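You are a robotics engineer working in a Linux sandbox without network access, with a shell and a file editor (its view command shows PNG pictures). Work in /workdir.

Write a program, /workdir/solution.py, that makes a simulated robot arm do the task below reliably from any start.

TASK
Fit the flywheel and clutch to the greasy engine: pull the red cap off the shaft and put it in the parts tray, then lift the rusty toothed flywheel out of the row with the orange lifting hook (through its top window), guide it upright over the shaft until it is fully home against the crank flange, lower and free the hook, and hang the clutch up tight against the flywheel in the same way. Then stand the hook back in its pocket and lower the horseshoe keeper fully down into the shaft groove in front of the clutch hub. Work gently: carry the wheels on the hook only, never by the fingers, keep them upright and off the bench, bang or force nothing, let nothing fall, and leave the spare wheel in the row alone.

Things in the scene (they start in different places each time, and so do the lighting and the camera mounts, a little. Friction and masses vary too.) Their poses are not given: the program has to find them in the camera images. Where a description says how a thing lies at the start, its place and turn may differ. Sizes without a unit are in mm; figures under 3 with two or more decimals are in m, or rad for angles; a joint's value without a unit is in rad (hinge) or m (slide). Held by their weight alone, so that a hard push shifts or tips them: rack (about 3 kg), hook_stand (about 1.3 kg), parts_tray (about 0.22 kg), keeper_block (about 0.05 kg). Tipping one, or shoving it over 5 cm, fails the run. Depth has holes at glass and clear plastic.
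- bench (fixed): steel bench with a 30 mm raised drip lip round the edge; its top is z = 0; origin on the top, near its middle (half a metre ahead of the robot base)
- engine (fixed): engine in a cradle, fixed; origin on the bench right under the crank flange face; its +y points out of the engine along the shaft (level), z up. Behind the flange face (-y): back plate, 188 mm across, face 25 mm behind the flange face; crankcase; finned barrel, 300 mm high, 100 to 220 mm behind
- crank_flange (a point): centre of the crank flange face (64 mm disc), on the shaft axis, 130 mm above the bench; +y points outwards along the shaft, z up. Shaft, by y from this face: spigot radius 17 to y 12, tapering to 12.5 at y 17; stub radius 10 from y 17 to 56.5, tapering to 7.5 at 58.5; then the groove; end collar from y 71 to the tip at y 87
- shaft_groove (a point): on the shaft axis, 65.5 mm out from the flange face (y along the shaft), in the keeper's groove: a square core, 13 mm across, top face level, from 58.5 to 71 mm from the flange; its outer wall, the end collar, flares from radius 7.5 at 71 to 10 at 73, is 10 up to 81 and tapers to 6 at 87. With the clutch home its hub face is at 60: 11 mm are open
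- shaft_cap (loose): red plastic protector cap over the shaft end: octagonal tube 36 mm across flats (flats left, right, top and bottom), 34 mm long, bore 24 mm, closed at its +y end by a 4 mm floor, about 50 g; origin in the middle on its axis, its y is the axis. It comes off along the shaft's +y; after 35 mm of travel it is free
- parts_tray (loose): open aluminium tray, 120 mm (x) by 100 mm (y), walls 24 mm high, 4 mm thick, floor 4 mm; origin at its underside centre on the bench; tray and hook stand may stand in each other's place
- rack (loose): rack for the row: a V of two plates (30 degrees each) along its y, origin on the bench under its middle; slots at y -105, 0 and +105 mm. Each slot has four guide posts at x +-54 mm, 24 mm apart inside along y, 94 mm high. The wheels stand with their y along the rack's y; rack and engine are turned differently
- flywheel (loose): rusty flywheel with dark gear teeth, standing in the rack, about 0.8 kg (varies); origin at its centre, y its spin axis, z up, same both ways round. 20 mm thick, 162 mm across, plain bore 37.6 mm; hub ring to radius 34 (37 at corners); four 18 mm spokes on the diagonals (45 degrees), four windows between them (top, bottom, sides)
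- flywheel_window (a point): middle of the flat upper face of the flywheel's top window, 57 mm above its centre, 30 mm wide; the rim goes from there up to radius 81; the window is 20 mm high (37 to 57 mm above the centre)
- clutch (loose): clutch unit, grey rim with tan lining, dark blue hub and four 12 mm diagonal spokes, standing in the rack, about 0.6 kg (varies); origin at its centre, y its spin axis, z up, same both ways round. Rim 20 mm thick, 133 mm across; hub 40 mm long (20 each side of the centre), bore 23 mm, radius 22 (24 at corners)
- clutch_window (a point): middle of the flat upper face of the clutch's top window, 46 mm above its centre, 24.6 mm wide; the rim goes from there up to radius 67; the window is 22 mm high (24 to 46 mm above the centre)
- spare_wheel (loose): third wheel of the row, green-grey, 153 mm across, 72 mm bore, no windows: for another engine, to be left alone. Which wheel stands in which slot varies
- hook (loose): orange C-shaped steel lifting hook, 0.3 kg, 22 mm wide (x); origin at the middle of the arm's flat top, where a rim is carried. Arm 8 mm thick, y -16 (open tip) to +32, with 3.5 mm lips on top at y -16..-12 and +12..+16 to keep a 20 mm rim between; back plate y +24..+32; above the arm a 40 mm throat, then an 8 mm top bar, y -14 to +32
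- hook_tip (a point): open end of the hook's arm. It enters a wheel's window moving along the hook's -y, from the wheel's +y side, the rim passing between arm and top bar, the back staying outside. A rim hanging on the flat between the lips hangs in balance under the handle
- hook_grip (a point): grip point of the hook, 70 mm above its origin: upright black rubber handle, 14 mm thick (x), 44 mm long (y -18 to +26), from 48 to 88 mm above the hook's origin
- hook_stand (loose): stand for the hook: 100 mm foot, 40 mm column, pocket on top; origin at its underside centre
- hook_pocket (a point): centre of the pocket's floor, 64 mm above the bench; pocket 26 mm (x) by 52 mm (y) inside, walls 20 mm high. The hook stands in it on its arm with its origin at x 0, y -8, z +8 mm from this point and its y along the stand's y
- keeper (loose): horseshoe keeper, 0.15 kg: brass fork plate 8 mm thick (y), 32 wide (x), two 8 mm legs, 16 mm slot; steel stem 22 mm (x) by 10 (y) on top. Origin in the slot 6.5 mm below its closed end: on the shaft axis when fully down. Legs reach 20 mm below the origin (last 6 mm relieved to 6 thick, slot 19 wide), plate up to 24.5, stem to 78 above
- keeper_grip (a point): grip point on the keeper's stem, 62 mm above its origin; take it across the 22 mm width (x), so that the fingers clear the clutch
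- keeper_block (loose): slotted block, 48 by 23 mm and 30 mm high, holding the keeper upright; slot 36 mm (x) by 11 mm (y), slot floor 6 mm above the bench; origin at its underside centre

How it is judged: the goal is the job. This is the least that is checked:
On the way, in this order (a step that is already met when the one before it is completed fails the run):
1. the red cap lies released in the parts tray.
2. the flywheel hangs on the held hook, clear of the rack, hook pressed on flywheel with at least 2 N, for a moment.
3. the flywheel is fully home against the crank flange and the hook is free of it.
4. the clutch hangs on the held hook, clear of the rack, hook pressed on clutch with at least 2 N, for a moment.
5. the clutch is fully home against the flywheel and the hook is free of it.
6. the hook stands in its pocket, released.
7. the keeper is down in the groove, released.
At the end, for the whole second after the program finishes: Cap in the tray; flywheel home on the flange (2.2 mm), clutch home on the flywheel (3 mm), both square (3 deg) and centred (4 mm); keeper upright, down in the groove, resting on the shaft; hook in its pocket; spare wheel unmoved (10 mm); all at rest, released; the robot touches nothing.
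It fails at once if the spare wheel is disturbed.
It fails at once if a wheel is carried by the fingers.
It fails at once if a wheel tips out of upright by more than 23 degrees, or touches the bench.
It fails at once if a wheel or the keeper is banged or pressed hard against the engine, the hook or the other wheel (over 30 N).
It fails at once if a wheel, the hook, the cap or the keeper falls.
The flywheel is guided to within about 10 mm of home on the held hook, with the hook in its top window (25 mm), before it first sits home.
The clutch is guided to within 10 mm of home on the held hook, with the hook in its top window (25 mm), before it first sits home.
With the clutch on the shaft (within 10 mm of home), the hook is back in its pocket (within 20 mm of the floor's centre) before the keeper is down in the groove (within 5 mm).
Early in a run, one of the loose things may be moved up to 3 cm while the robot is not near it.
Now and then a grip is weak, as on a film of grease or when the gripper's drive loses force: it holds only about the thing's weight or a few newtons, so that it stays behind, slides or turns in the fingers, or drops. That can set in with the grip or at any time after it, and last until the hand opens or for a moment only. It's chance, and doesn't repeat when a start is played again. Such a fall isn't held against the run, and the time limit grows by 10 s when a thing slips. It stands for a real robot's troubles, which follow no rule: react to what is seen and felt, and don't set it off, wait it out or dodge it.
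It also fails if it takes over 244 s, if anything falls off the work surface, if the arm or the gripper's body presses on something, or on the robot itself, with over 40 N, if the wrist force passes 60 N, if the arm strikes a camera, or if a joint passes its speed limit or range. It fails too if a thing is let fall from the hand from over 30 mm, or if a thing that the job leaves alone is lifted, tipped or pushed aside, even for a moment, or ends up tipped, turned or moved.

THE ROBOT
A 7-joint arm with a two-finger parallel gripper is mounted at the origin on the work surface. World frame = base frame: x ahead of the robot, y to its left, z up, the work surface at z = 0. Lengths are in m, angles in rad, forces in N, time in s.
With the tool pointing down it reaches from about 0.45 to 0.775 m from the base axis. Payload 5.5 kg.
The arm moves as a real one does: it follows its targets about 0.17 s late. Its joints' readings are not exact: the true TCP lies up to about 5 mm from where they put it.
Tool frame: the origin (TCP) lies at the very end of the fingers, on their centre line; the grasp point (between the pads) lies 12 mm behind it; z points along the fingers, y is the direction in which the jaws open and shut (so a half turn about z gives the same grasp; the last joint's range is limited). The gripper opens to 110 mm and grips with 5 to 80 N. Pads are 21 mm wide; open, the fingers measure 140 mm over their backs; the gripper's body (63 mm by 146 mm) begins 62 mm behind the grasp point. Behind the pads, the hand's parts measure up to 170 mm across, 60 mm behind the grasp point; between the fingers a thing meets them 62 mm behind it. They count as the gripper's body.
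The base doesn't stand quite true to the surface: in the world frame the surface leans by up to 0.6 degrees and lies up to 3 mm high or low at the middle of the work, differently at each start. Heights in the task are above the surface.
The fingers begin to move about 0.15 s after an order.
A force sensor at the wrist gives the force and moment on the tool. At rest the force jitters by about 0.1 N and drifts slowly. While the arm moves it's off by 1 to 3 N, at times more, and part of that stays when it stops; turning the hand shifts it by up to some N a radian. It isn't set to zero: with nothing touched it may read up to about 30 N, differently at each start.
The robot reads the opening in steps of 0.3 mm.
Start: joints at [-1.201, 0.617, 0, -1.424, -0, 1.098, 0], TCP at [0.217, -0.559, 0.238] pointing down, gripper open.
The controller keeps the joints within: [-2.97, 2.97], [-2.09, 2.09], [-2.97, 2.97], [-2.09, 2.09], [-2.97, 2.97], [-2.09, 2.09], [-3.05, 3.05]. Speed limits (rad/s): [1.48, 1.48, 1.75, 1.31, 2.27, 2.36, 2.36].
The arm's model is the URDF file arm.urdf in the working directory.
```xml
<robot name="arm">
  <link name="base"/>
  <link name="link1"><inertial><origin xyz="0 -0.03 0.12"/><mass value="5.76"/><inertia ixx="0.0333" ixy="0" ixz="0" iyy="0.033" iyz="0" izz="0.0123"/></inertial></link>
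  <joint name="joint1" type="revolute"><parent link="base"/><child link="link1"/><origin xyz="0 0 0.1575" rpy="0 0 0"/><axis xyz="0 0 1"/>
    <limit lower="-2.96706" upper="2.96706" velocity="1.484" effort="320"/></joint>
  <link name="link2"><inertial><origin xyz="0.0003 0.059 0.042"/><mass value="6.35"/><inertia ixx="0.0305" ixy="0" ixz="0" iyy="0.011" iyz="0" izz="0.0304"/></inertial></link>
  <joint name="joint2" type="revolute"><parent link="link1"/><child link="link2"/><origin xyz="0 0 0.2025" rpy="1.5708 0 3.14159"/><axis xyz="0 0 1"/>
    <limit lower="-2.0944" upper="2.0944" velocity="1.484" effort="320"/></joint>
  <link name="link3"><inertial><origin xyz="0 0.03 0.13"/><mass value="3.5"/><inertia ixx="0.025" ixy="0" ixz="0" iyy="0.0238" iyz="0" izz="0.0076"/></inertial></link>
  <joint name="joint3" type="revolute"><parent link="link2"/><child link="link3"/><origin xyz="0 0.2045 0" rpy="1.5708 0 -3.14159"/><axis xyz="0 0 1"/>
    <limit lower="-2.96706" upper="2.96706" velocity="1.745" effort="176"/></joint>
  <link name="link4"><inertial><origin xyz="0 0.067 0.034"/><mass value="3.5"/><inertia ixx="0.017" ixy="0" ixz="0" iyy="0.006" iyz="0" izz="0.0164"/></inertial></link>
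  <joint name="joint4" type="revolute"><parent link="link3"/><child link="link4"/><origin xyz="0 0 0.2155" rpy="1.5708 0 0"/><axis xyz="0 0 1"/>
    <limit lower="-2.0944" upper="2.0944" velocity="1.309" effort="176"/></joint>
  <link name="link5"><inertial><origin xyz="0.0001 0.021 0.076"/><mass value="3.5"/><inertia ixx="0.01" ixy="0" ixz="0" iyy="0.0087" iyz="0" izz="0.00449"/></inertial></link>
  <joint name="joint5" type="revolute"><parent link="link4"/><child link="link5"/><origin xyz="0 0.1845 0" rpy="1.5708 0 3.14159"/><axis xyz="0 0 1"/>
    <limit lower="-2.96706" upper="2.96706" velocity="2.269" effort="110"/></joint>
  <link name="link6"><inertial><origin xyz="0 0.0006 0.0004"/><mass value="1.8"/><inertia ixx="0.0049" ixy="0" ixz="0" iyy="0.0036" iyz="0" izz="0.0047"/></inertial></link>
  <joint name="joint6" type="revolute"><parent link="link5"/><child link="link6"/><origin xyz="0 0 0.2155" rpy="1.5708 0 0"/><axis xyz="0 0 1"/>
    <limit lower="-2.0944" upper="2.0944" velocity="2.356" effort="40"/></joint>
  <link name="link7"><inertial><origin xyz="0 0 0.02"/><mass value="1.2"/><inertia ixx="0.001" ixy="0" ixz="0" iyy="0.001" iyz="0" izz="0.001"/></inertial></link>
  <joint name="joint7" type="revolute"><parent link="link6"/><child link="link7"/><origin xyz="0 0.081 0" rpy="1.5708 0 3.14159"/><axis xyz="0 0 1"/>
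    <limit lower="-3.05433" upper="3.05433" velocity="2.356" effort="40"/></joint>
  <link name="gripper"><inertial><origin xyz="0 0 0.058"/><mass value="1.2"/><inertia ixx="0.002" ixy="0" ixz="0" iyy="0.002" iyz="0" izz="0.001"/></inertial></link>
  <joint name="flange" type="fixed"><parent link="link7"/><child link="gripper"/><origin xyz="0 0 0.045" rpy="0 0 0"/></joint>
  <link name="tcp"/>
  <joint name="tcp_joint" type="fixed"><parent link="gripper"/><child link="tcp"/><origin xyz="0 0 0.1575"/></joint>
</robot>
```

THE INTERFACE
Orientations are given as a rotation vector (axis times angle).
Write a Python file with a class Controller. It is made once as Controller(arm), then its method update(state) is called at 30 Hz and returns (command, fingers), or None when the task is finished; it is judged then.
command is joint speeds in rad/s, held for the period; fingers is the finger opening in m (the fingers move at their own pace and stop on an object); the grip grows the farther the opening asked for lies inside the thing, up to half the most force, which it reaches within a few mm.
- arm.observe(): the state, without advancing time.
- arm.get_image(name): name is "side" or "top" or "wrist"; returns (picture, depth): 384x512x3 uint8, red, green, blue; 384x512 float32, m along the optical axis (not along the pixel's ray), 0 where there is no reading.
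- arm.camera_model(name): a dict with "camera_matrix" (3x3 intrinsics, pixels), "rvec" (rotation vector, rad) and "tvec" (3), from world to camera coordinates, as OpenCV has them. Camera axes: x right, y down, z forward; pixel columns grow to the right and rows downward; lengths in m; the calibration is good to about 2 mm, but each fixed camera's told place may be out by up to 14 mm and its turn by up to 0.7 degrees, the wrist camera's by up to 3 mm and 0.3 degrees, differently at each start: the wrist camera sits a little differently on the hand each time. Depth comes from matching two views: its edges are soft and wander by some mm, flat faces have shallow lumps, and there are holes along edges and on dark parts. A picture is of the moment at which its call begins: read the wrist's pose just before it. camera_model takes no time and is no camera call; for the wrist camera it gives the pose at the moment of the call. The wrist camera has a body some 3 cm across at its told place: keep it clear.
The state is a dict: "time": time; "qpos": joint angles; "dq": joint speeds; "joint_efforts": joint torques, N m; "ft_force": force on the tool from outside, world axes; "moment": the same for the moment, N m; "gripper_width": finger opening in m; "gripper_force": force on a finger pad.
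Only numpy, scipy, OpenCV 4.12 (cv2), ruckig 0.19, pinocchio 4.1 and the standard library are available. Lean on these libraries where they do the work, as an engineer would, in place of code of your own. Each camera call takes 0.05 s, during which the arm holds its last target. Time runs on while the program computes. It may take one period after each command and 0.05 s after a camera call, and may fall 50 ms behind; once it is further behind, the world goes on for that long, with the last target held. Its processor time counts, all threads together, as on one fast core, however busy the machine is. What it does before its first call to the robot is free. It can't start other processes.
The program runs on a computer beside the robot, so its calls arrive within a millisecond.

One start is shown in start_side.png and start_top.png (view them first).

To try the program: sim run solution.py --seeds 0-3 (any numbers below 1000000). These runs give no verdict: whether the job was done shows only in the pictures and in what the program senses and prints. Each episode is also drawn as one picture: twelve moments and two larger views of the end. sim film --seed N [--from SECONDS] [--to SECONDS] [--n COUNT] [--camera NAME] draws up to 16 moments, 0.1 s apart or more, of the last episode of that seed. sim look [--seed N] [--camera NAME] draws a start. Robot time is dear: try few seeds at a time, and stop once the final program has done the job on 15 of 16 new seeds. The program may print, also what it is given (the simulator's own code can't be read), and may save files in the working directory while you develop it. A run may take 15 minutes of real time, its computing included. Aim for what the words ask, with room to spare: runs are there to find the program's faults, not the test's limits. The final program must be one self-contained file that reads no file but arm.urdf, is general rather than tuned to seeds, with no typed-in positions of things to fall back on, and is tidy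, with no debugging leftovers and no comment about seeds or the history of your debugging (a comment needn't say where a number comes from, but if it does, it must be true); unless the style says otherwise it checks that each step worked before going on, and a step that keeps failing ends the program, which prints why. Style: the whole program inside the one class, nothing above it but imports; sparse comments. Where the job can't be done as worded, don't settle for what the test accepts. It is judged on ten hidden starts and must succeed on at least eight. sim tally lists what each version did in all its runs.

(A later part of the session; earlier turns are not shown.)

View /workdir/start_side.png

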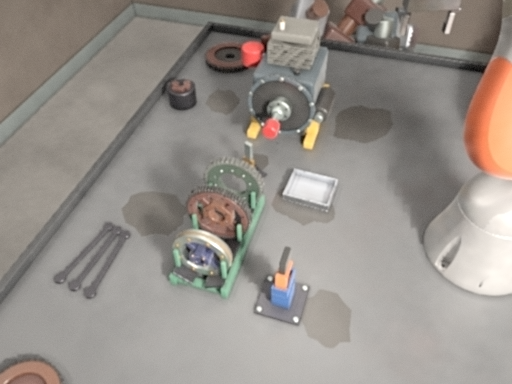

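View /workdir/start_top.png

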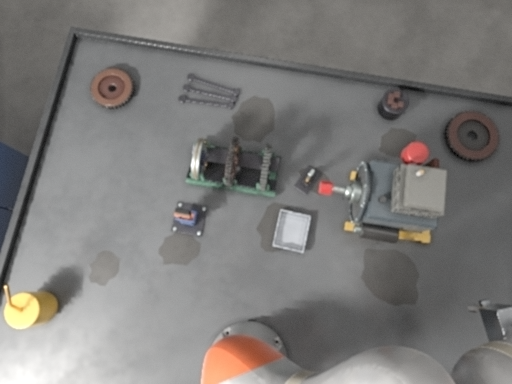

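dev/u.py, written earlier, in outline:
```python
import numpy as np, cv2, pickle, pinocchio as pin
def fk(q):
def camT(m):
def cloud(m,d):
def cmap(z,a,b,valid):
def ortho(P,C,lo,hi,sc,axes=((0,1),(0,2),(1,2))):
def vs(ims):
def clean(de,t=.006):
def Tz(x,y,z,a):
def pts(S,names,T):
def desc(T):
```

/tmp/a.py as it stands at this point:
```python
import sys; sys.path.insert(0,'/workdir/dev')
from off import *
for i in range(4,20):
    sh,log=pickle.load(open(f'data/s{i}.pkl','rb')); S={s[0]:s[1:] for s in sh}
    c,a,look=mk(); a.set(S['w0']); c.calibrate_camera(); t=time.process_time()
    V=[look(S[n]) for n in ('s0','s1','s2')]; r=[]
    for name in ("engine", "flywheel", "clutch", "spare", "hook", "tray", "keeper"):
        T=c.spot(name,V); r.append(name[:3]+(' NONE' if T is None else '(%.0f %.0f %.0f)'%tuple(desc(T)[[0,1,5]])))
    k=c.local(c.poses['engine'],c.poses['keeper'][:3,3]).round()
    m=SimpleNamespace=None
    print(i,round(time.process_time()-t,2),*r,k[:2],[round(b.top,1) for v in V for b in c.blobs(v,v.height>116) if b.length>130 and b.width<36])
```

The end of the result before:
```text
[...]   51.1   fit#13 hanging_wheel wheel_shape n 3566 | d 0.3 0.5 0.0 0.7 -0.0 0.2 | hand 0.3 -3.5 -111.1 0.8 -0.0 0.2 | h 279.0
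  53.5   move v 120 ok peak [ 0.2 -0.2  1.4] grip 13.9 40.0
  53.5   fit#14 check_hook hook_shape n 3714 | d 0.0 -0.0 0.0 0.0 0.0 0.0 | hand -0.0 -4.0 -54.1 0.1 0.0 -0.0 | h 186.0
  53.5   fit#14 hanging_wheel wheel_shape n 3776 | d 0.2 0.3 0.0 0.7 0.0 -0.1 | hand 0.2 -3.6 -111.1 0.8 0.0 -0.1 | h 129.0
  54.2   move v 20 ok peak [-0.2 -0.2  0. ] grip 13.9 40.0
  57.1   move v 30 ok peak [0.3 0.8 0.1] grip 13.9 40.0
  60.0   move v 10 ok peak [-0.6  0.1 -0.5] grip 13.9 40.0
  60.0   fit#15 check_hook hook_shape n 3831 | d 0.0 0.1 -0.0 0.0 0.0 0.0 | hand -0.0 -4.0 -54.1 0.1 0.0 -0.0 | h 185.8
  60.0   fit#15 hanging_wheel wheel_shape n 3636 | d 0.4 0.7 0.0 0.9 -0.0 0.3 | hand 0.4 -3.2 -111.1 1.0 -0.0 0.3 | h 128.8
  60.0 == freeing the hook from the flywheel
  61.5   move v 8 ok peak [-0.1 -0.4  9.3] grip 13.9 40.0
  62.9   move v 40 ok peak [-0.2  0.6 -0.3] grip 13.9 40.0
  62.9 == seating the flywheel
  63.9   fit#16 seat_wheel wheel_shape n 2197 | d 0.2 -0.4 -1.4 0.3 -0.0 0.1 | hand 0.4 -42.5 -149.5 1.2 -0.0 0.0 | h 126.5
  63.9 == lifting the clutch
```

View /workdir/pics/film_27_3.png

```bash
cd /workdir; cat > dev/shots.py <<'E'
import sys; sys.path.insert(0,'/workdir/dev')
from u import *
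sh,log,meta,mount=pickle.load(open(f'/workdir/data/r{sys.argv[1]}.pkl','rb'))
ims=[]
for i in map(int,sys.argv[2:]):
    im=sh[i][2][:300,:,::-1].copy(); cv2.putText(im,'%d t=%.1f'%(i,sh[i][0]['time']),(5,20),0,.6,(0,255,255),2); ims.append(im)
cv2.imwrite('/tmp/a.png',vs([np.hstack(ims[i:i+3]) for i in range(0,len(ims),3)]))
E
cat > dev/tr.py <<'E'
import sys; sys.path.insert(0,'/workdir/dev')
from u import *
np.set_printoptions(precision=2)
sh,log,meta,mount=pickle.load(open(f'/workdir/data/r{sys.argv[1]}.pkl','rb'))
a,b=float(sys.argv[2]),float(sys.argv[3]); st=int(sys.argv[4]) if len(sys.argv)>4 else 2; f0=None
for s,q,o in [l for l in log if a<=l[0]['time']<=b][::st]:
    if f0 is None: f0=s['ft_force']; m0=s['moment']
    print('%.2f'%s['time'],fk(s['qpos'])[:3,3]*1000,(fk(q)-fk(s['qpos']))[:3,3]*1000,'F',s['ft_force']-f0,'M',s['moment']-m0,'g %.1f %.1f %.1f'%(o,s['gripper_width']*1000,s['gripper_force']))
E
python3 dev/shots.py 7989 4 5 7 9 10 11 12 14 15 16 17; python3 dev/tr.py 7989 13.3 14.8; python3 dev/tr.py 7989 22.5 24.5 1;  python3 dev/tr.py 7989 44 45.7; python3 dev/tr.py 7989 59 61.5; python3 dev/tr.py 7989 32.9 34.4
```

View /tmp/a.png

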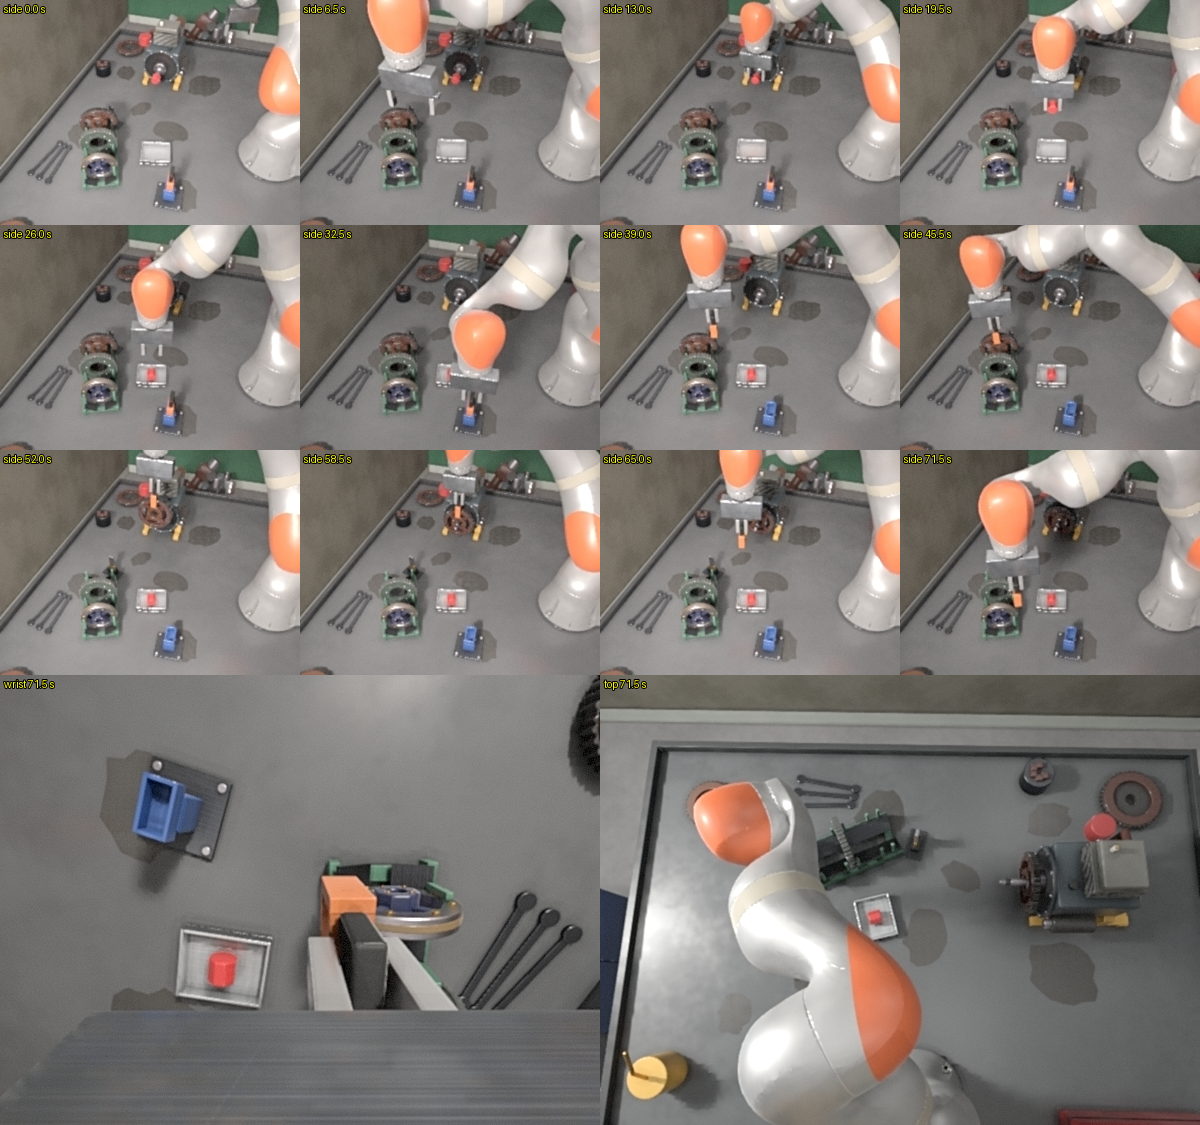

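```text
13.31 [ 554.34 -216.05  116.71] [ 0.05 -0.01 -0.71] F [0. 0. 0.] M [0. 0. 0.] g 56.0 56.0 0.0
13.38 [ 554.36 -216.06  116.34] [ 0.03 -0.01 -0.34] F [ 0.48 -0.03  0.1 ] M [ 0. -0. -0.] g 56.0 56.0 0.0
13.44 [ 554.37 -216.06  116.16] [ 0.02 -0.   -0.16] F [ 0.38  0.08 -0.04] M [ 0.01 -0.   -0.  ] g 53.0 56.0 0.0
13.51 [ 554.38 -216.06  116.08] [ 0.01 -0.   -0.08] F [0.32 0.07 0.05] M [ 0.01 -0.    0.01] g 50.0 56.0 0.0
13.57 [ 554.38 -216.06  116.04] [ 0.   -0.   -0.04] F [ 0.15  0.22 -0.01] M [ 0.01 -0.   -0.01] g 47.0 55.7 0.0
13.64 [ 554.38 -216.06  116.02] [ 0.    0.   -0.02] F [0.44 0.2  0.16] M [ 0.01 -0.01  0.  ] g 44.0 53.5 0.0
13.71 [ 554.38 -216.06  116.01] [ 0.   -0.   -0.01] F [ 0.32  0.04 -0.06] M [ 0.01 -0.    0.01] g 41.0 50.4 0.0
13.78 [ 554.38 -216.07  116.  ] [ 0.  0. -0.] F [ 0.26  0.02 -0.01] M [-0.   -0.01  0.  ] g 38.0 47.6 0.0
13.84 [ 554.38 -216.07  116.  ] [ 0.  0. -0.] F [ 0.29  0.11 -0.04] M [0.01 0.01 0.01] g 35.0 44.6 0.0
13.91 [ 554.38 -216.06  116.  ] [ 0.  0. -0.] F [0.34 0.2  0.02] M [0.01 0.   0.01] g 32.0 41.6 0.0
13.97 [ 554.39 -216.07  116.  ] [-0.  0. -0.] F [ 0.22  0.16 -0.08] M [ 0.01 -0.01  0.  ] g 29.0 38.5 0.0
14.04 [ 554.38 -216.06  116.  ] [ 0. -0.  0.] F [0.21 0.04 0.01] M [-0.    0.01  0.01] g 26.0 35.7 39.0
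14.11 [ 554.38 -216.07  116.  ] [ 0.  0. -0.] F [ 0.31  0.14 -0.09] M [-0.01  0.01 -0.  ] g 26.0 35.7 40.0
14.18 [ 554.38 -216.07  116.  ] [ 0.    0.01 -0.  ] F [0.33 0.02 0.06] M [-0. -0.  0.] g 26.0 35.7 40.0
14.24 [ 554.38 -216.07  116.  ] [0. 0. 0.] F [ 0.31  0.1  -0.11] M [0. 0. 0.] g 26.0 35.7 40.0
14.31 [ 554.39 -216.07  116.  ] [ 0.  0. -0.] F [ 0.32  0.15 -0.06] M [-0.    0.01  0.01] g 26.0 35.7 40.0
14.38 [ 554.38 -216.07  116.  ] [0. 0. 0.] F [0.22 0.21 0.02] M [-0.   -0.01  0.  ] g 26.0 35.7 40.0
14.44 [ 554.38 -216.07  116.  ] [-0.    0.24  0.  ] F [0.32 0.18 0.01] M [-0.01  0.    0.  ] g 26.0 35.7 40.0
14.51 [ 554.38 -216.05  116.  ] [-0.03  1.63  0.  ] F [ 0.31  0.04 -0.08] M [-0.02 -0.    0.  ] g 26.0 35.7 40.0
14.57 [ 554.37 -215.84  116.  ] [-0.07  3.4   0.  ] F [ 0.16 -0.41  0.07] M [-0.04 -0.    0.01] g 26.0 35.7 40.0
14.64 [ 554.35 -215.05  116.  ] [-0.09  4.61  0.  ] F [-0.1  -0.63 -0.13] M [-0.03  0.    0.  ] g 26.0 35.7 40.0
14.71 [ 554.33 -213.7   116.  ] [-0.11  5.27  0.  ] F [-0.13 -0.08  0.06] M [-0.03  0.    0.01] g 26.0 35.7 40.0
14.78 [ 554.3  -212.03  116.  ] [-0.12  5.59  0.  ] F [ 0.13 -0.26  0.19] M [-0.04 -0.    0.01] g 26.0 35.7 40.0
22.52 [473.26 123.52  18.53] [ 0.03  0.01 -1.53] F [0. 0. 0.] M [0. 0. 0.] g 26.0 35.7 40.0
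22.56 [473.26 123.52  18.27] [ 0.03  0.01 -1.54] F [-0.17  0.23 -0.24] M [-0.01 -0.   -0.  ] g 26.0 35.7 40.0
22.59 [473.26 123.53  18.01] [ 0.03  0.01 -1.55] F [-0.13  0.11 -0.12] M [-0.    0.01  0.  ] g 26.0 35.7 40.0
22.62 [473.27 123.53  17.74] [ 0.03  0.01 -1.55] F [-0.13  0.25 -0.36] M [-0.01 -0.    0.  ] g 26.0 35.7 40.0
22.66 [473.27 123.53  17.48] [ 0.04  0.01 -1.55] F [-0.12  0.19 -0.16] M [-0.01  0.    0.  ] g 26.0 35.7 40.0
22.69 [473.27 123.53  17.21] [ 0.04  0.01 -1.55] F [-0.23  0.08  0.  ] M [-0. -0. -0.] g 26.0 35.7 40.0
22.73 [473.28 123.53  16.95] [ 0.03  0.01 -1.55] F [-0.01  0.15 -0.17] M [-0.01 -0.    0.01] g 26.0 35.7 40.0
22.76 [473.28 123.53  16.68] [ 0.04  0.01 -1.55] F [ 0.14  0.4  -0.15] M [-0.01  0.   -0.  ] g 26.0 35.7 40.0
22.79 [473.29 123.53  16.42] [ 0.04  0.01 -1.55] F [ 0.02  0.45 -0.15] M [-0. -0.  0.] g 26.0 35.7 40.0
22.82 [473.29 123.53  16.15] [ 0.04  0.01 -1.55] F [-0.23  0.21 -0.26] M [-0.01 -0.   -0.  ] g 26.0 35.7 40.0
22.86 [473.3  123.53  15.89] [ 0.03  0.01 -1.55] F [ 0.08  0.29 -0.42] M [-0.   -0.01  0.  ] g 26.0 35.7 40.0
22.89 [473.3  123.53  15.62] [ 0.04  0.01 -1.56] F [-0.23  0.42 -0.19] M [-0.  0.  0.] g 26.0 35.7 40.0
22.93 [473.3  123.54  15.35] [ 0.04  0.01 -1.56] F [0.11 0.29 0.03] M [0.   0.   0.01] g 26.0 35.7 40.0
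22.96 [473.31 123.54  15.09] [ 0.03  0.01 -1.56] F [0.06 0.22 0.08] M [-0.   -0.01 -0.01] g 26.0 35.7 40.0
22.99 [473.31 123.54  14.82] [ 0.03  0.01 -1.56] F [ 0.18  0.17 -0.34] M [ 0.   -0.01  0.  ] g 26.0 35.7 40.0
23.02 [473.31 123.54  14.55] [ 0.04  0.01 -1.56] F [ 0.28  0.24 -0.35] M [-0.01 -0.01  0.01] g 26.0 35.7 40.0
23.06 [473.32 123.54  14.29] [ 0.03  0.01 -1.56] F [ 0.2   0.41 -0.28] M [-0.01 -0.01  0.  ] g 26.0 35.7 40.0
23.09 [473.32 123.54  14.02] [ 0.04  0.01 -1.56] F [ 0.16  0.27 -0.41] M [-0.   -0.01  0.  ] g 26.0 35.7 40.0
23.12 [473.33 123.54  13.75] [ 0.04  0.01 -1.56] F [ 0.14  0.25 -0.22] M [0.01 0.01 0.01] g 26.0 35.7 40.0
23.16 [473.33 123.54  13.49] [ 0.03  0.01 -1.56] F [ 0.15  0.27 -0.45] M [ 0.   -0.    0.01] g 26.0 35.7 40.0
23.19 [473.34 123.55  13.22] [ 0.04  0.01 -1.56] F [ 0.14  0.47 -0.38] M [-0.   -0.01  0.  ] g 26.0 35.7 40.0
23.23 [473.34 123.55  12.95] [ 0.04  0.01 -1.56] F [ 0.32  0.48 -0.27] M [-0.  0.  0.] g 26.0 35.7 40.0
23.26 [473.34 123.55  12.69] [ 0.03  0.01 -1.56] F [ 0.12  0.49 -0.21] M [-0. -0.  0.] g 26.0 35.7 40.0
23.29 [473.35 123.55  12.42] [ 0.03  0.01 -1.56] F [ 0.17  0.4  -0.39] M [ 0.   -0.01  0.  ] g 26.0 35.7 40.0
23.32 [473.35 123.55  12.15] [ 0.04  0.01 -1.56] F [ 0.35  0.17 -0.25] M [0. 0. 0.] g 26.0 35.7 40.0
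23.36 [473.36 123.55  11.89] [ 0.03  0.01 -1.56] F [ 0.37  0.09 -0.19] M [-0.01 -0.01  0.01] g 26.0 35.7 40.0
23.39 [473.36 123.55  11.62] [ 0.04  0.01 -1.56] F [ 0.29  0.15 -0.23] M [-0.  0.  0.] g 26.0 35.7 40.0
23.43 [473.37 123.55  11.35] [ 0.03  0.01 -1.56] F [ 0.23  0.15 -0.59] M [ 0. -0.  0.] g 26.0 35.7 40.0
23.46 [473.37 123.55  11.09] [ 0.04  0.01 -1.56] F [ 0.17  0.33 -0.44] M [-0.   -0.01  0.  ] g 26.0 35.7 40.0
23.49 [473.37 123.55  10.82] [ 0.04  0.01 -1.56] F [ 0.09  0.25 -0.53] M [-0.01 -0.    0.01] g 26.0 35.7 40.0
23.52 [473.38 123.55  10.55] [ 0.04  0.01 -1.56] F [ 0.1   0.44 -0.54] M [-0.01 -0.    0.01] g 26.0 35.7 40.0
23.56 [473.38 123.56  10.29] [ 0.03  0.01 -1.56] F [ 0.    0.53 -0.36] M [-0.   -0.01  0.01] g 26.0 35.7 40.0
23.59 [473.38 123.56  10.02] [ 0.04  0.01 -1.56] F [-0.02  0.26 -0.57] M [-0.01  0.    0.01] g 26.0 35.7 40.0
23.62 [473.39 123.56   9.75] [ 0.04  0.01 -1.56] F [ 0.29  0.37 -0.5 ] M [ 0.   -0.    0.01] g 26.0 35.7 40.0
23.66 [473.39 123.56   9.51] [0. 0. 0.] F [-3.25 -0.58 17.67] M [-0.2   0.69  0.01] g 26.0 35.7 40.0
23.69 [473.41 123.57   9.42] [-0.02 -0.    0.08] F [-6.89 -1.49 32.89] M [-0.37  1.36  0.01] g 26.0 35.7 40.0
23.73 [473.43 123.57   9.41] [-0.04 -0.01  0.09] F [-7.71 -1.56 34.95] M [-0.41  1.54  0.  ] g 26.0 35.7 40.0
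23.76 [473.42 123.57   9.46] [-0.03 -0.01  0.05] F [-6.35 -1.1  26.76] M [-0.34  1.27 -0.01] g 26.0 35.7 40.0
23.79 [473.4  123.56   9.5 ] [-0.    0.    0.01] F [-5.42 -0.9  20.51] M [-0.28  1.06 -0.  ] g 26.0 35.7 40.0
23.82 [473.38 123.56   9.53] [ 0.01  0.   -0.02] F [-4.46 -0.72 16.6 ] M [-0.23  0.88 -0.  ] g 26.0 35.7 40.0
23.86 [473.38 123.56   9.54] [ 0.02  0.   -0.04] F [-3.62 -0.31 13.14] M [-0.2   0.73  0.  ] g 26.0 35.7 40.0
23.89 [473.37 123.56   9.56] [ 0.02  0.   -0.05] F [-3.   -0.2  10.95] M [-0.17  0.62  0.  ] g 26.0 35.7 40.0
23.93 [473.37 123.56   9.56] [ 0.02  0.01 -0.06] F [-2.86 -0.06  9.5 ] M [-0.14  0.54  0.  ] g 28.0 35.7 40.0
23.96 [473.37 123.56   9.57] [ 0.03  0.01 -0.06] F [-2.5  -0.26  8.4 ] M [-0.13  0.48 -0.  ] g 30.0 35.7 40.0
23.99 [473.37 123.56   9.57] [ 0.03  0.01 -0.07] F [-2.3  -0.13  7.78] M [-0.12  0.44  0.  ] g 32.0 35.7 40.0
24.02 [473.36 123.56   9.58] [ 0.03  0.01 -0.07] F [-2.09  0.02  7.33] M [-0.12  0.42 -0.  ] g 34.0 35.7 40.0
24.06 [473.37 123.56   9.58] [ 0.03  0.01 -0.07] F [-2.08 -0.04  6.73] M [-0.11  0.39  0.  ] g 36.0 35.7 40.0
24.09 [473.36 123.56   9.58] [ 0.03  0.01 -0.07] F [-2.01 -0.11  6.65] M [-0.11  0.38  0.  ] g 38.0 35.7 40.0
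24.12 [473.36 123.56   9.58] [ 0.03  0.01 -0.07] F [-1.96  0.02  6.56] M [-0.1   0.37  0.01] g 40.0 35.7 40.0
24.16 [473.36 123.56   9.58] [ 0.03  0.01 -0.07] F [-1.83 -0.13  6.17] M [-0.1   0.36  0.  ] g 42.0 35.7 40.0
24.19 [473.36 123.56   9.58] [ 0.03  0.01 -0.07] F [-1.79  0.04  6.18] M [-0.1   0.35 -0.  ] g 44.0 35.7 40.0
24.23 [473.37 123.56   9.59] [ 0.02  0.   -0.08] F [-1.57  0.07  5.61] M [-0.07  0.27  0.  ] g 46.0 36.0 11.2
24.26 [473.4  123.57   9.58] [-0.   -0.   -0.07] F [ 0.21  0.49 -0.08] M [ 0.01 -0.04  0.  ] g 48.0 36.6 0.0
24.29 [473.41 123.57   9.54] [-0.01 -0.   -0.03] F [-0.35  0.41  0.11] M [ 0.    0.01 -0.  ] g 48.0 37.9 0.0
24.32 [473.4  123.56   9.52] [-0.01 -0.   -0.01] F [-0.16  0.45  0.2 ] M [-0. -0.  0.] g 48.0 39.6 0.0
24.36 [473.4  123.56   9.52] [-0.01 -0.   -0.01] F [-0.2   0.37  0.05] M [-0.    0.    0.01] g 48.0 41.3 0.0
24.39 [473.4  123.56   9.51] [-0. -0. -0.] F [-0.03  0.55  0.15] M [0. 0. 0.] g 48.0 43.2 0.0
24.43 [473.4  123.56   9.51] [-0. -0. -0.] F [-0.25  0.43  0.24] M [-0.01 -0.   -0.  ] g 48.0 45.2 0.0
24.46 [473.4  123.56   9.51] [-0. -0. -0.] F [-0.17  0.6   0.18] M [-0.01  0.   -0.01] g 48.0 46.5 0.0
24.49 [473.4  123.56   9.51] [-0. -0. -0.] F [-0.23  0.48  0.29] M [-0.  0.  0.] g 48.0 47.4 0.0
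44.01 [703.61 116.23 205.82] [ 0.1  -0.01  0.16] F [0. 0. 0.] M [0. 0. 0.] g 3.0 13.9 40.0
44.08 [703.62 116.22 205.83] [0.09 0.   0.16] F [-0.07 -0.14 -0.02] M [-0.   -0.   -0.01] g 3.0 13.9 40.0
44.14 [703.62 116.21 205.83] [0.08 0.01 0.39] F [-0.06  0.03  0.06] M [ 0.   -0.    0.01] g 3.0 13.9 40.0
44.21 [703.62 116.21 205.84] [0.07 0.   1.15] F [-0.02 -0.05 -0.06] M [-0.    0.    0.01] g 3.0 13.9 40.0
44.27 [703.61 116.2  206.01] [0.07 0.01 1.78] F [ 0.12  0.04 -0.22] M [ 0. -0. -0.] g 3.0 13.9 40.0
44.34 [703.6  116.2  206.44] [0.06 0.01 2.15] F [0.31 0.13 0.02] M [ 0. -0.  0.] g 3.0 13.9 40.0
44.41 [703.6  116.19 207.05] [0.06 0.   2.34] F [ 0.16 -0.06 -0.05] M [ 0.   -0.01  0.01] g 3.0 13.9 40.0
44.48 [703.59 116.19 207.76] [0.05 0.   2.43] F [ 0.15 -0.06  0.08] M [-0.01 -0.01 -0.  ] g 3.0 13.9 40.0
44.54 [703.58 116.19 208.52] [0.05 0.   2.47] F [-0.17 -0.04 -0.13] M [ 0.   -0.01 -0.  ] g 3.0 13.9 40.0
44.61 [703.57 116.19 209.3 ] [0.05 0.   2.49] F [ 0.04 -0.05 -0.02] M [ 0.01 -0.01  0.01] g 3.0 13.9 40.0
44.67 [703.56 116.18 210.09] [0.04 0.   2.5 ] F [ 0.25 -0.06 -0.3 ] M [ 0.   -0.02  0.01] g 3.0 13.9 40.0
44.74 [703.55 116.17 210.88] [0.04 0.   2.51] F [ 0.22 -0.19  0.03] M [ 0.   -0.01  0.01] g 3.0 13.9 40.0
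44.81 [703.54 116.17 211.68] [0.04 0.   2.51] F [ 0.84  0.03 -0.18] M [-0. -0.  0.] g 3.0 13.9 40.0
44.88 [703.53 116.16 212.48] [0.04 0.   2.51] F [ 0.26 -0.24 -0.05] M [ 0.01 -0.01  0.  ] g 3.0 13.9 40.0
44.94 [703.52 116.16 213.28] [0.04 0.   2.51] F [ 0.09 -0.35 -0.11] M [-0.01 -0.01  0.  ] g 3.0 13.9 40.0
45.01 [703.5  116.16 214.08] [0.04 0.   2.51] F [ 0.06 -0.14  0.17] M [-0.  0.  0.] g 3.0 13.9 40.0
45.08 [703.49 116.15 214.88] [0.04 0.   2.51] F [ 0.13 -0.2   0.09] M [ 0.   -0.01 -0.  ] g 3.0 13.9 40.0
45.14 [703.35 116.13 215.41] [0.17 0.02 2.54] F [ 0.64 -0.17 -9.75] M [ 0.03 -0.05  0.  ] g 3.0 13.9 40.0
45.21 [703.22 116.11 215.98] [0.31 0.04 2.01] F [ 0.3  -0.33 -9.3 ] M [0.02 0.08 0.  ] g 3.0 13.9 40.0
45.27 [703.21 116.1  216.59] [0.31 0.05 1.4 ] F [ 0.7  -0.08 -9.16] M [ 0.03 -0.05 -0.  ] g 3.0 13.9 40.0
45.34 [703.23 116.11 216.97] [0.29 0.04 1.02] F [ 0.21  0.02 -9.03] M [ 0.03 -0.01  0.  ] g 3.0 13.9 40.0
45.41 [703.2  116.1  217.15] [0.32 0.05 0.84] F [ 0.32  0.03 -9.13] M [0.03 0.02 0.  ] g 3.0 13.9 40.0
45.48 [703.21 116.1  217.24] [0.32 0.05 0.75] F [ 0.44  0.15 -9.22] M [ 0.04 -0.03  0.  ] g 3.0 13.9 40.0
45.54 [703.2  116.1  217.28] [0.32 0.05 0.71] F [ 0.36 -0.04 -9.14] M [0.03 0.02 0.01] g 3.0 13.9 40.0
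45.61 [703.2 116.1 217.3] [0.33 0.05 0.69] F [ 0.27  0.04 -9.24] M [ 0.04 -0.02  0.01] g 3.0 13.9 40.0
45.67 [703.2  116.1  217.31] [0.32 0.05 0.68] F [ 0.36 -0.04 -9.32] M [ 0.03 -0.01 -0.  ] g 3.0 13.9 40.0
59.01 [ 553.29 -269.99  238.75] [ 0.33 -2.11  0.53] F [0. 0. 0.] M [0. 0. 0.] g 3.0 13.9 40.0
59.08 [ 553.31 -270.65  238.75] [ 0.33 -2.11  0.53] F [ 0.23 -0.12  0.43] M [-0.   -0.    0.01] g 3.0 13.9 40.0
59.14 [ 553.32 -271.32  238.75] [ 0.33 -2.11  0.53] F [ 0.11  0.05 -0.07] M [ 0.   -0.01  0.01] g 3.0 13.9 40.0
59.21 [ 553.34 -271.98  238.75] [ 0.33 -2.11  0.54] F [ 0.3  -0.41 -0.01] M [0.01 0.   0.  ] g 3.0 13.9 40.0
59.27 [ 553.35 -272.65  238.75] [ 0.33 -2.11  0.53] F [ 0.19  0.02 -0.13] M [ 0.   -0.01 -0.01] g 3.0 13.9 40.0
59.34 [ 553.37 -273.32  238.74] [ 0.33 -2.11  0.54] F [ 0.03 -0.31 -0.03] M [-0. -0.  0.] g 3.0 13.9 40.0
59.41 [ 553.38 -273.99  238.74] [ 0.33 -2.11  0.54] F [-0.08 -0.45  0.14] M [-0.01 -0.01  0.  ] g 3.0 13.9 40.0
59.48 [ 553.39 -274.65  238.74] [ 0.33 -1.89  0.54] F [-0.01 -0.31  0.19] M [-0.   -0.01 -0.  ] g 3.0 13.9 40.0
59.54 [ 553.41 -275.3   238.74] [ 0.32 -1.25  0.54] F [ 0.03 -0.63  0.39] M [-0.02 -0.01  0.01] g 3.0 13.9 40.0
59.61 [ 553.42 -275.82  238.74] [ 0.31 -0.73  0.54] F [ 0.25 -0.5   0.4 ] M [-0.03 -0.02  0.  ] g 3.0 13.9 40.0
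59.67 [ 553.42 -276.12  238.74] [ 0.3  -0.44  0.54] F [ 0.11 -0.24  0.61] M [-0.02 -0.01 -0.  ] g 3.0 13.9 40.0
59.74 [ 553.42 -276.26  238.74] [ 0.3  -0.3   0.54] F [0.06 0.09 0.51] M [ 0.03 -0.   -0.  ] g 3.0 13.9 40.0
59.81 [ 553.43 -276.32  238.74] [ 0.3  -0.23  0.54] F [0.1  0.14 0.47] M [ 0.04  0.   -0.  ] g 3.0 13.9 40.0
59.88 [ 553.43 -276.35  238.74] [ 0.29 -0.2   0.54] F [0.02 0.01 0.47] M [ 0.06  0.01 -0.  ] g 3.0 13.9 40.0
59.94 [ 553.43 -276.36  238.74] [ 0.29 -0.19  0.54] F [0.04 0.14 0.58] M [ 0.06 -0.   -0.  ] g 3.0 13.9 40.0
60.01 [ 553.43 -276.37  238.74] [ 0.29 -0.18  0.51] F [0.02 0.06 0.57] M [0.06 0.   0.01] g 3.0 13.9 40.0
60.12 [ 553.43 -276.38  238.74] [ 0.3  -0.18  0.07] F [-0.11  0.16  0.54] M [ 0.06 -0.    0.01] g 3.0 13.9 40.0
60.19 [ 553.46 -276.39  238.68] [ 0.28 -0.16 -0.41] F [0.17 0.09 0.69] M [ 0.05 -0.01  0.01] g 3.0 13.9 40.0
60.26 [ 553.45 -276.38  238.45] [ 0.3  -0.17 -0.71] F [-0.14  0.2   0.41] M [0.06 0.   0.01] g 3.0 13.9 40.0
60.33 [ 553.47 -276.39  238.1 ] [ 0.29 -0.17 -0.89] F [0.16 0.11 1.71] M [ 0.07 -0.05  0.01] g 3.0 13.9 40.0
60.39 [ 553.57 -276.43  237.84] [ 0.19 -0.12 -1.17] F [-0.15 -0.06  9.09] M [-0.06  0.01  0.  ] g 3.0 13.9 40.0
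60.46 [ 553.67 -276.51  237.51] [ 0.1  -0.04 -1.37] F [-0.27 -0.21  9.46] M [-0.06  0.01  0.  ] g 3.0 13.9 40.0
60.52 [ 553.69 -276.51  237.02] [ 0.09 -0.04 -1.41] F [-0.25 -0.29  9.67] M [-0.07 -0.   -0.  ] g 3.0 13.9 40.0
60.59 [ 553.7  -276.51  236.5 ] [ 0.09 -0.04 -1.43] F [-0.04  0.    9.31] M [-0.06  0.   -0.  ] g 3.0 13.9 40.0
60.66 [ 553.7  -276.51  235.97] [ 0.09 -0.04 -1.43] F [-0.02 -0.14  9.08] M [-0.07  0.01 -0.  ] g 3.0 13.9 40.0
60.73 [ 553.71 -276.51  235.44] [ 0.09 -0.04 -1.43] F [ 0.15 -0.05  9.19] M [-0.06  0.   -0.  ] g 3.0 13.9 40.0
60.79 [ 553.72 -276.51  234.91] [ 0.09 -0.04 -1.43] F [ 0.04 -0.24  9.6 ] M [-0.07  0.    0.  ] g 3.0 13.9 40.0
60.86 [ 553.73 -276.51  234.37] [ 0.09 -0.04 -1.43] F [-0.24 -0.25  9.64] M [-0.07  0.   -0.  ] g 3.0 13.9 40.0
60.92 [ 553.73 -276.51  233.84] [ 0.1  -0.04 -1.43] F [ 0.05 -0.28  9.62] M [-0.06  0.01  0.  ] g 3.0 13.9 40.0
60.99 [ 553.75 -276.51  233.31] [ 0.09 -0.04 -1.43] F [-0.21 -0.04  9.67] M [-0.07  0.   -0.  ] g 3.0 13.9 40.0
61.06 [ 553.75 -276.51  232.78] [ 0.09 -0.04 -1.44] F [-0.01 -0.21  9.53] M [-0.07  0.02 -0.  ] g 3.0 13.9 40.0
61.12 [ 553.76 -276.51  232.24] [ 0.09 -0.04 -1.44] F [-0.15 -0.28  9.59] M [-0.07  0.01 -0.  ] g 3.0 13.9 40.0
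61.19 [ 553.77 -276.51  231.71] [ 0.09 -0.04 -1.43] F [-0.27 -0.47  9.48] M [-0.07  0.   -0.01] g 3.0 13.9 40.0
61.26 [ 553.78 -276.51  231.18] [ 0.09 -0.04 -1.44] F [-0.17 -0.66  9.42] M [-0.07 -0.01 -0.01] g 3.0 13.9 40.0
61.33 [ 553.79 -276.5   230.64] [ 0.09 -0.04 -1.16] F [ 0.   -0.29  9.76] M [-0.07 -0.    0.  ] g 3.0 13.9 40.0
61.39 [ 553.79 -276.5   230.13] [ 0.08 -0.04 -0.65] F [ 0.12 -0.33  9.48] M [-0.06 -0.    0.  ] g 3.0 13.9 40.0
61.46 [ 553.79 -276.5   229.76] [ 0.08 -0.01 -0.27] F [ 0.11 -0.28  9.29] M [-0.06  0.    0.  ] g 3.0 13.9 40.0
32.92 [349.09 293.69 123.92] [ 0.02  0.02 -0.33] F [0. 0. 0.] M [0. 0. 0.] g 36.0 36.0 0.0
32.98 [349.1  293.7  123.75] [ 0.01  0.01 -0.16] F [ 0.03  0.05 -0.18] M [0. 0. 0.] g 33.0 36.0 0.0
33.05 [349.11 293.7  123.67] [ 0.    0.   -0.08] F [ 0.1   0.07 -0.  ] M [ 0.01  0.   -0.  ] g 30.0 36.0 0.0
33.12 [349.11 293.7  123.63] [ 0.    0.   -0.04] F [0.09 0.28 0.13] M [ 0.01  0.   -0.  ] g 27.0 35.5 0.0
33.18 [349.11 293.71 123.61] [ 0.    0.   -0.02] F [ 0.1   0.24 -0.02] M [ 0.01  0.   -0.  ] g 24.0 33.2 0.0
33.25 [349.11 293.71 123.6 ] [-0.    0.   -0.01] F [ 0.11  0.29 -0.06] M [ 0.01  0.   -0.01] g 21.0 30.5 0.0
33.32 [349.11 293.71 123.59] [-0.  0. -0.] F [0.17 0.14 0.08] M [ 0.02  0.01 -0.  ] g 18.0 27.7 0.0
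33.38 [349.11 293.71 123.59] [-0.  0. -0.] F [0.04 0.26 0.  ] M [ 0.  0. -0.] g 15.0 24.7 0.0
33.45 [349.11 293.71 123.59] [ 0. -0. -0.] F [0.18 0.19 0.01] M [ 0.01 -0.   -0.  ] g 12.0 21.6 0.0
33.52 [349.11 293.71 123.59] [-0. -0. -0.] F [0.14 0.18 0.05] M [ 0.01  0.01 -0.  ] g 9.0 18.6 0.0
33.58 [349.11 293.71 123.59] [-0. -0. -0.] F [ 0.13  0.29 -0.15] M [ 0.01 -0.   -0.01] g 6.0 15.5 0.0
33.65 [349.09 293.7  123.59] [0.02 0.01 0.  ] F [-0.32  0.22  0.4 ] M [ 0.01  0.1  -0.01] g 3.0 13.9 40.0
33.72 [349.09 293.7  123.59] [0.02 0.01 0.  ] F [-0.38  0.15  0.38] M [ 0.    0.08 -0.02] g 3.0 13.9 40.0
33.78 [349.09 293.7  123.59] [0.02 0.01 0.  ] F [-0.36  0.22  0.19] M [-0.    0.09 -0.02] g 3.0 13.9 40.0
33.85 [349.09 293.7  123.59] [0.02 0.01 0.  ] F [-0.47  0.29  0.26] M [ 0.    0.07 -0.01] g 3.0 13.9 40.0
33.92 [349.09 293.7  123.59] [0.02 0.01 0.  ] F [-0.3   0.23  0.16] M [ 0.    0.07 -0.02] g 3.0 13.9 40.0
33.98 [349.09 293.7  123.59] [0.02 0.   0.  ] F [-0.44  0.27  0.24] M [-0.    0.08 -0.01] g 3.0 13.9 40.0
34.05 [349.09 293.7  123.59] [0.02 0.   0.24] F [-0.38  0.3   0.34] M [ 0.    0.07 -0.02] g 3.0 13.9 40.0
34.12 [349.08 293.69 123.6 ] [0.01 0.   1.84] F [-0.14  0.29 -1.26] M [ 0.03  0.03 -0.01] g 3.0 13.9 40.0
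34.18 [349.04 293.65 123.81] [0.01 0.02 4.68] F [ 0.16  0.12 -3.28] M [-0.01  0.   -0.01] g 3.0 13.9 40.0
34.25 [348.99 293.62 124.78] [0.01 0.03 7.04] F [ 0.19  0.3  -3.81] M [-0.  0.  0.] g 3.0 13.9 40.0
34.32 [348.97 293.6  126.72] [-0.    0.02  8.44] F [ 0.38  0.09 -4.01] M [-0.    0.01 -0.01] g 3.0 13.9 40.0
34.38 [348.95 293.6  129.32] [-0.03  0.    9.17] F [-0.36  0.1  -3.69] M [-0.01  0.01 -0.01] g 3.0 13.9 40.0
```

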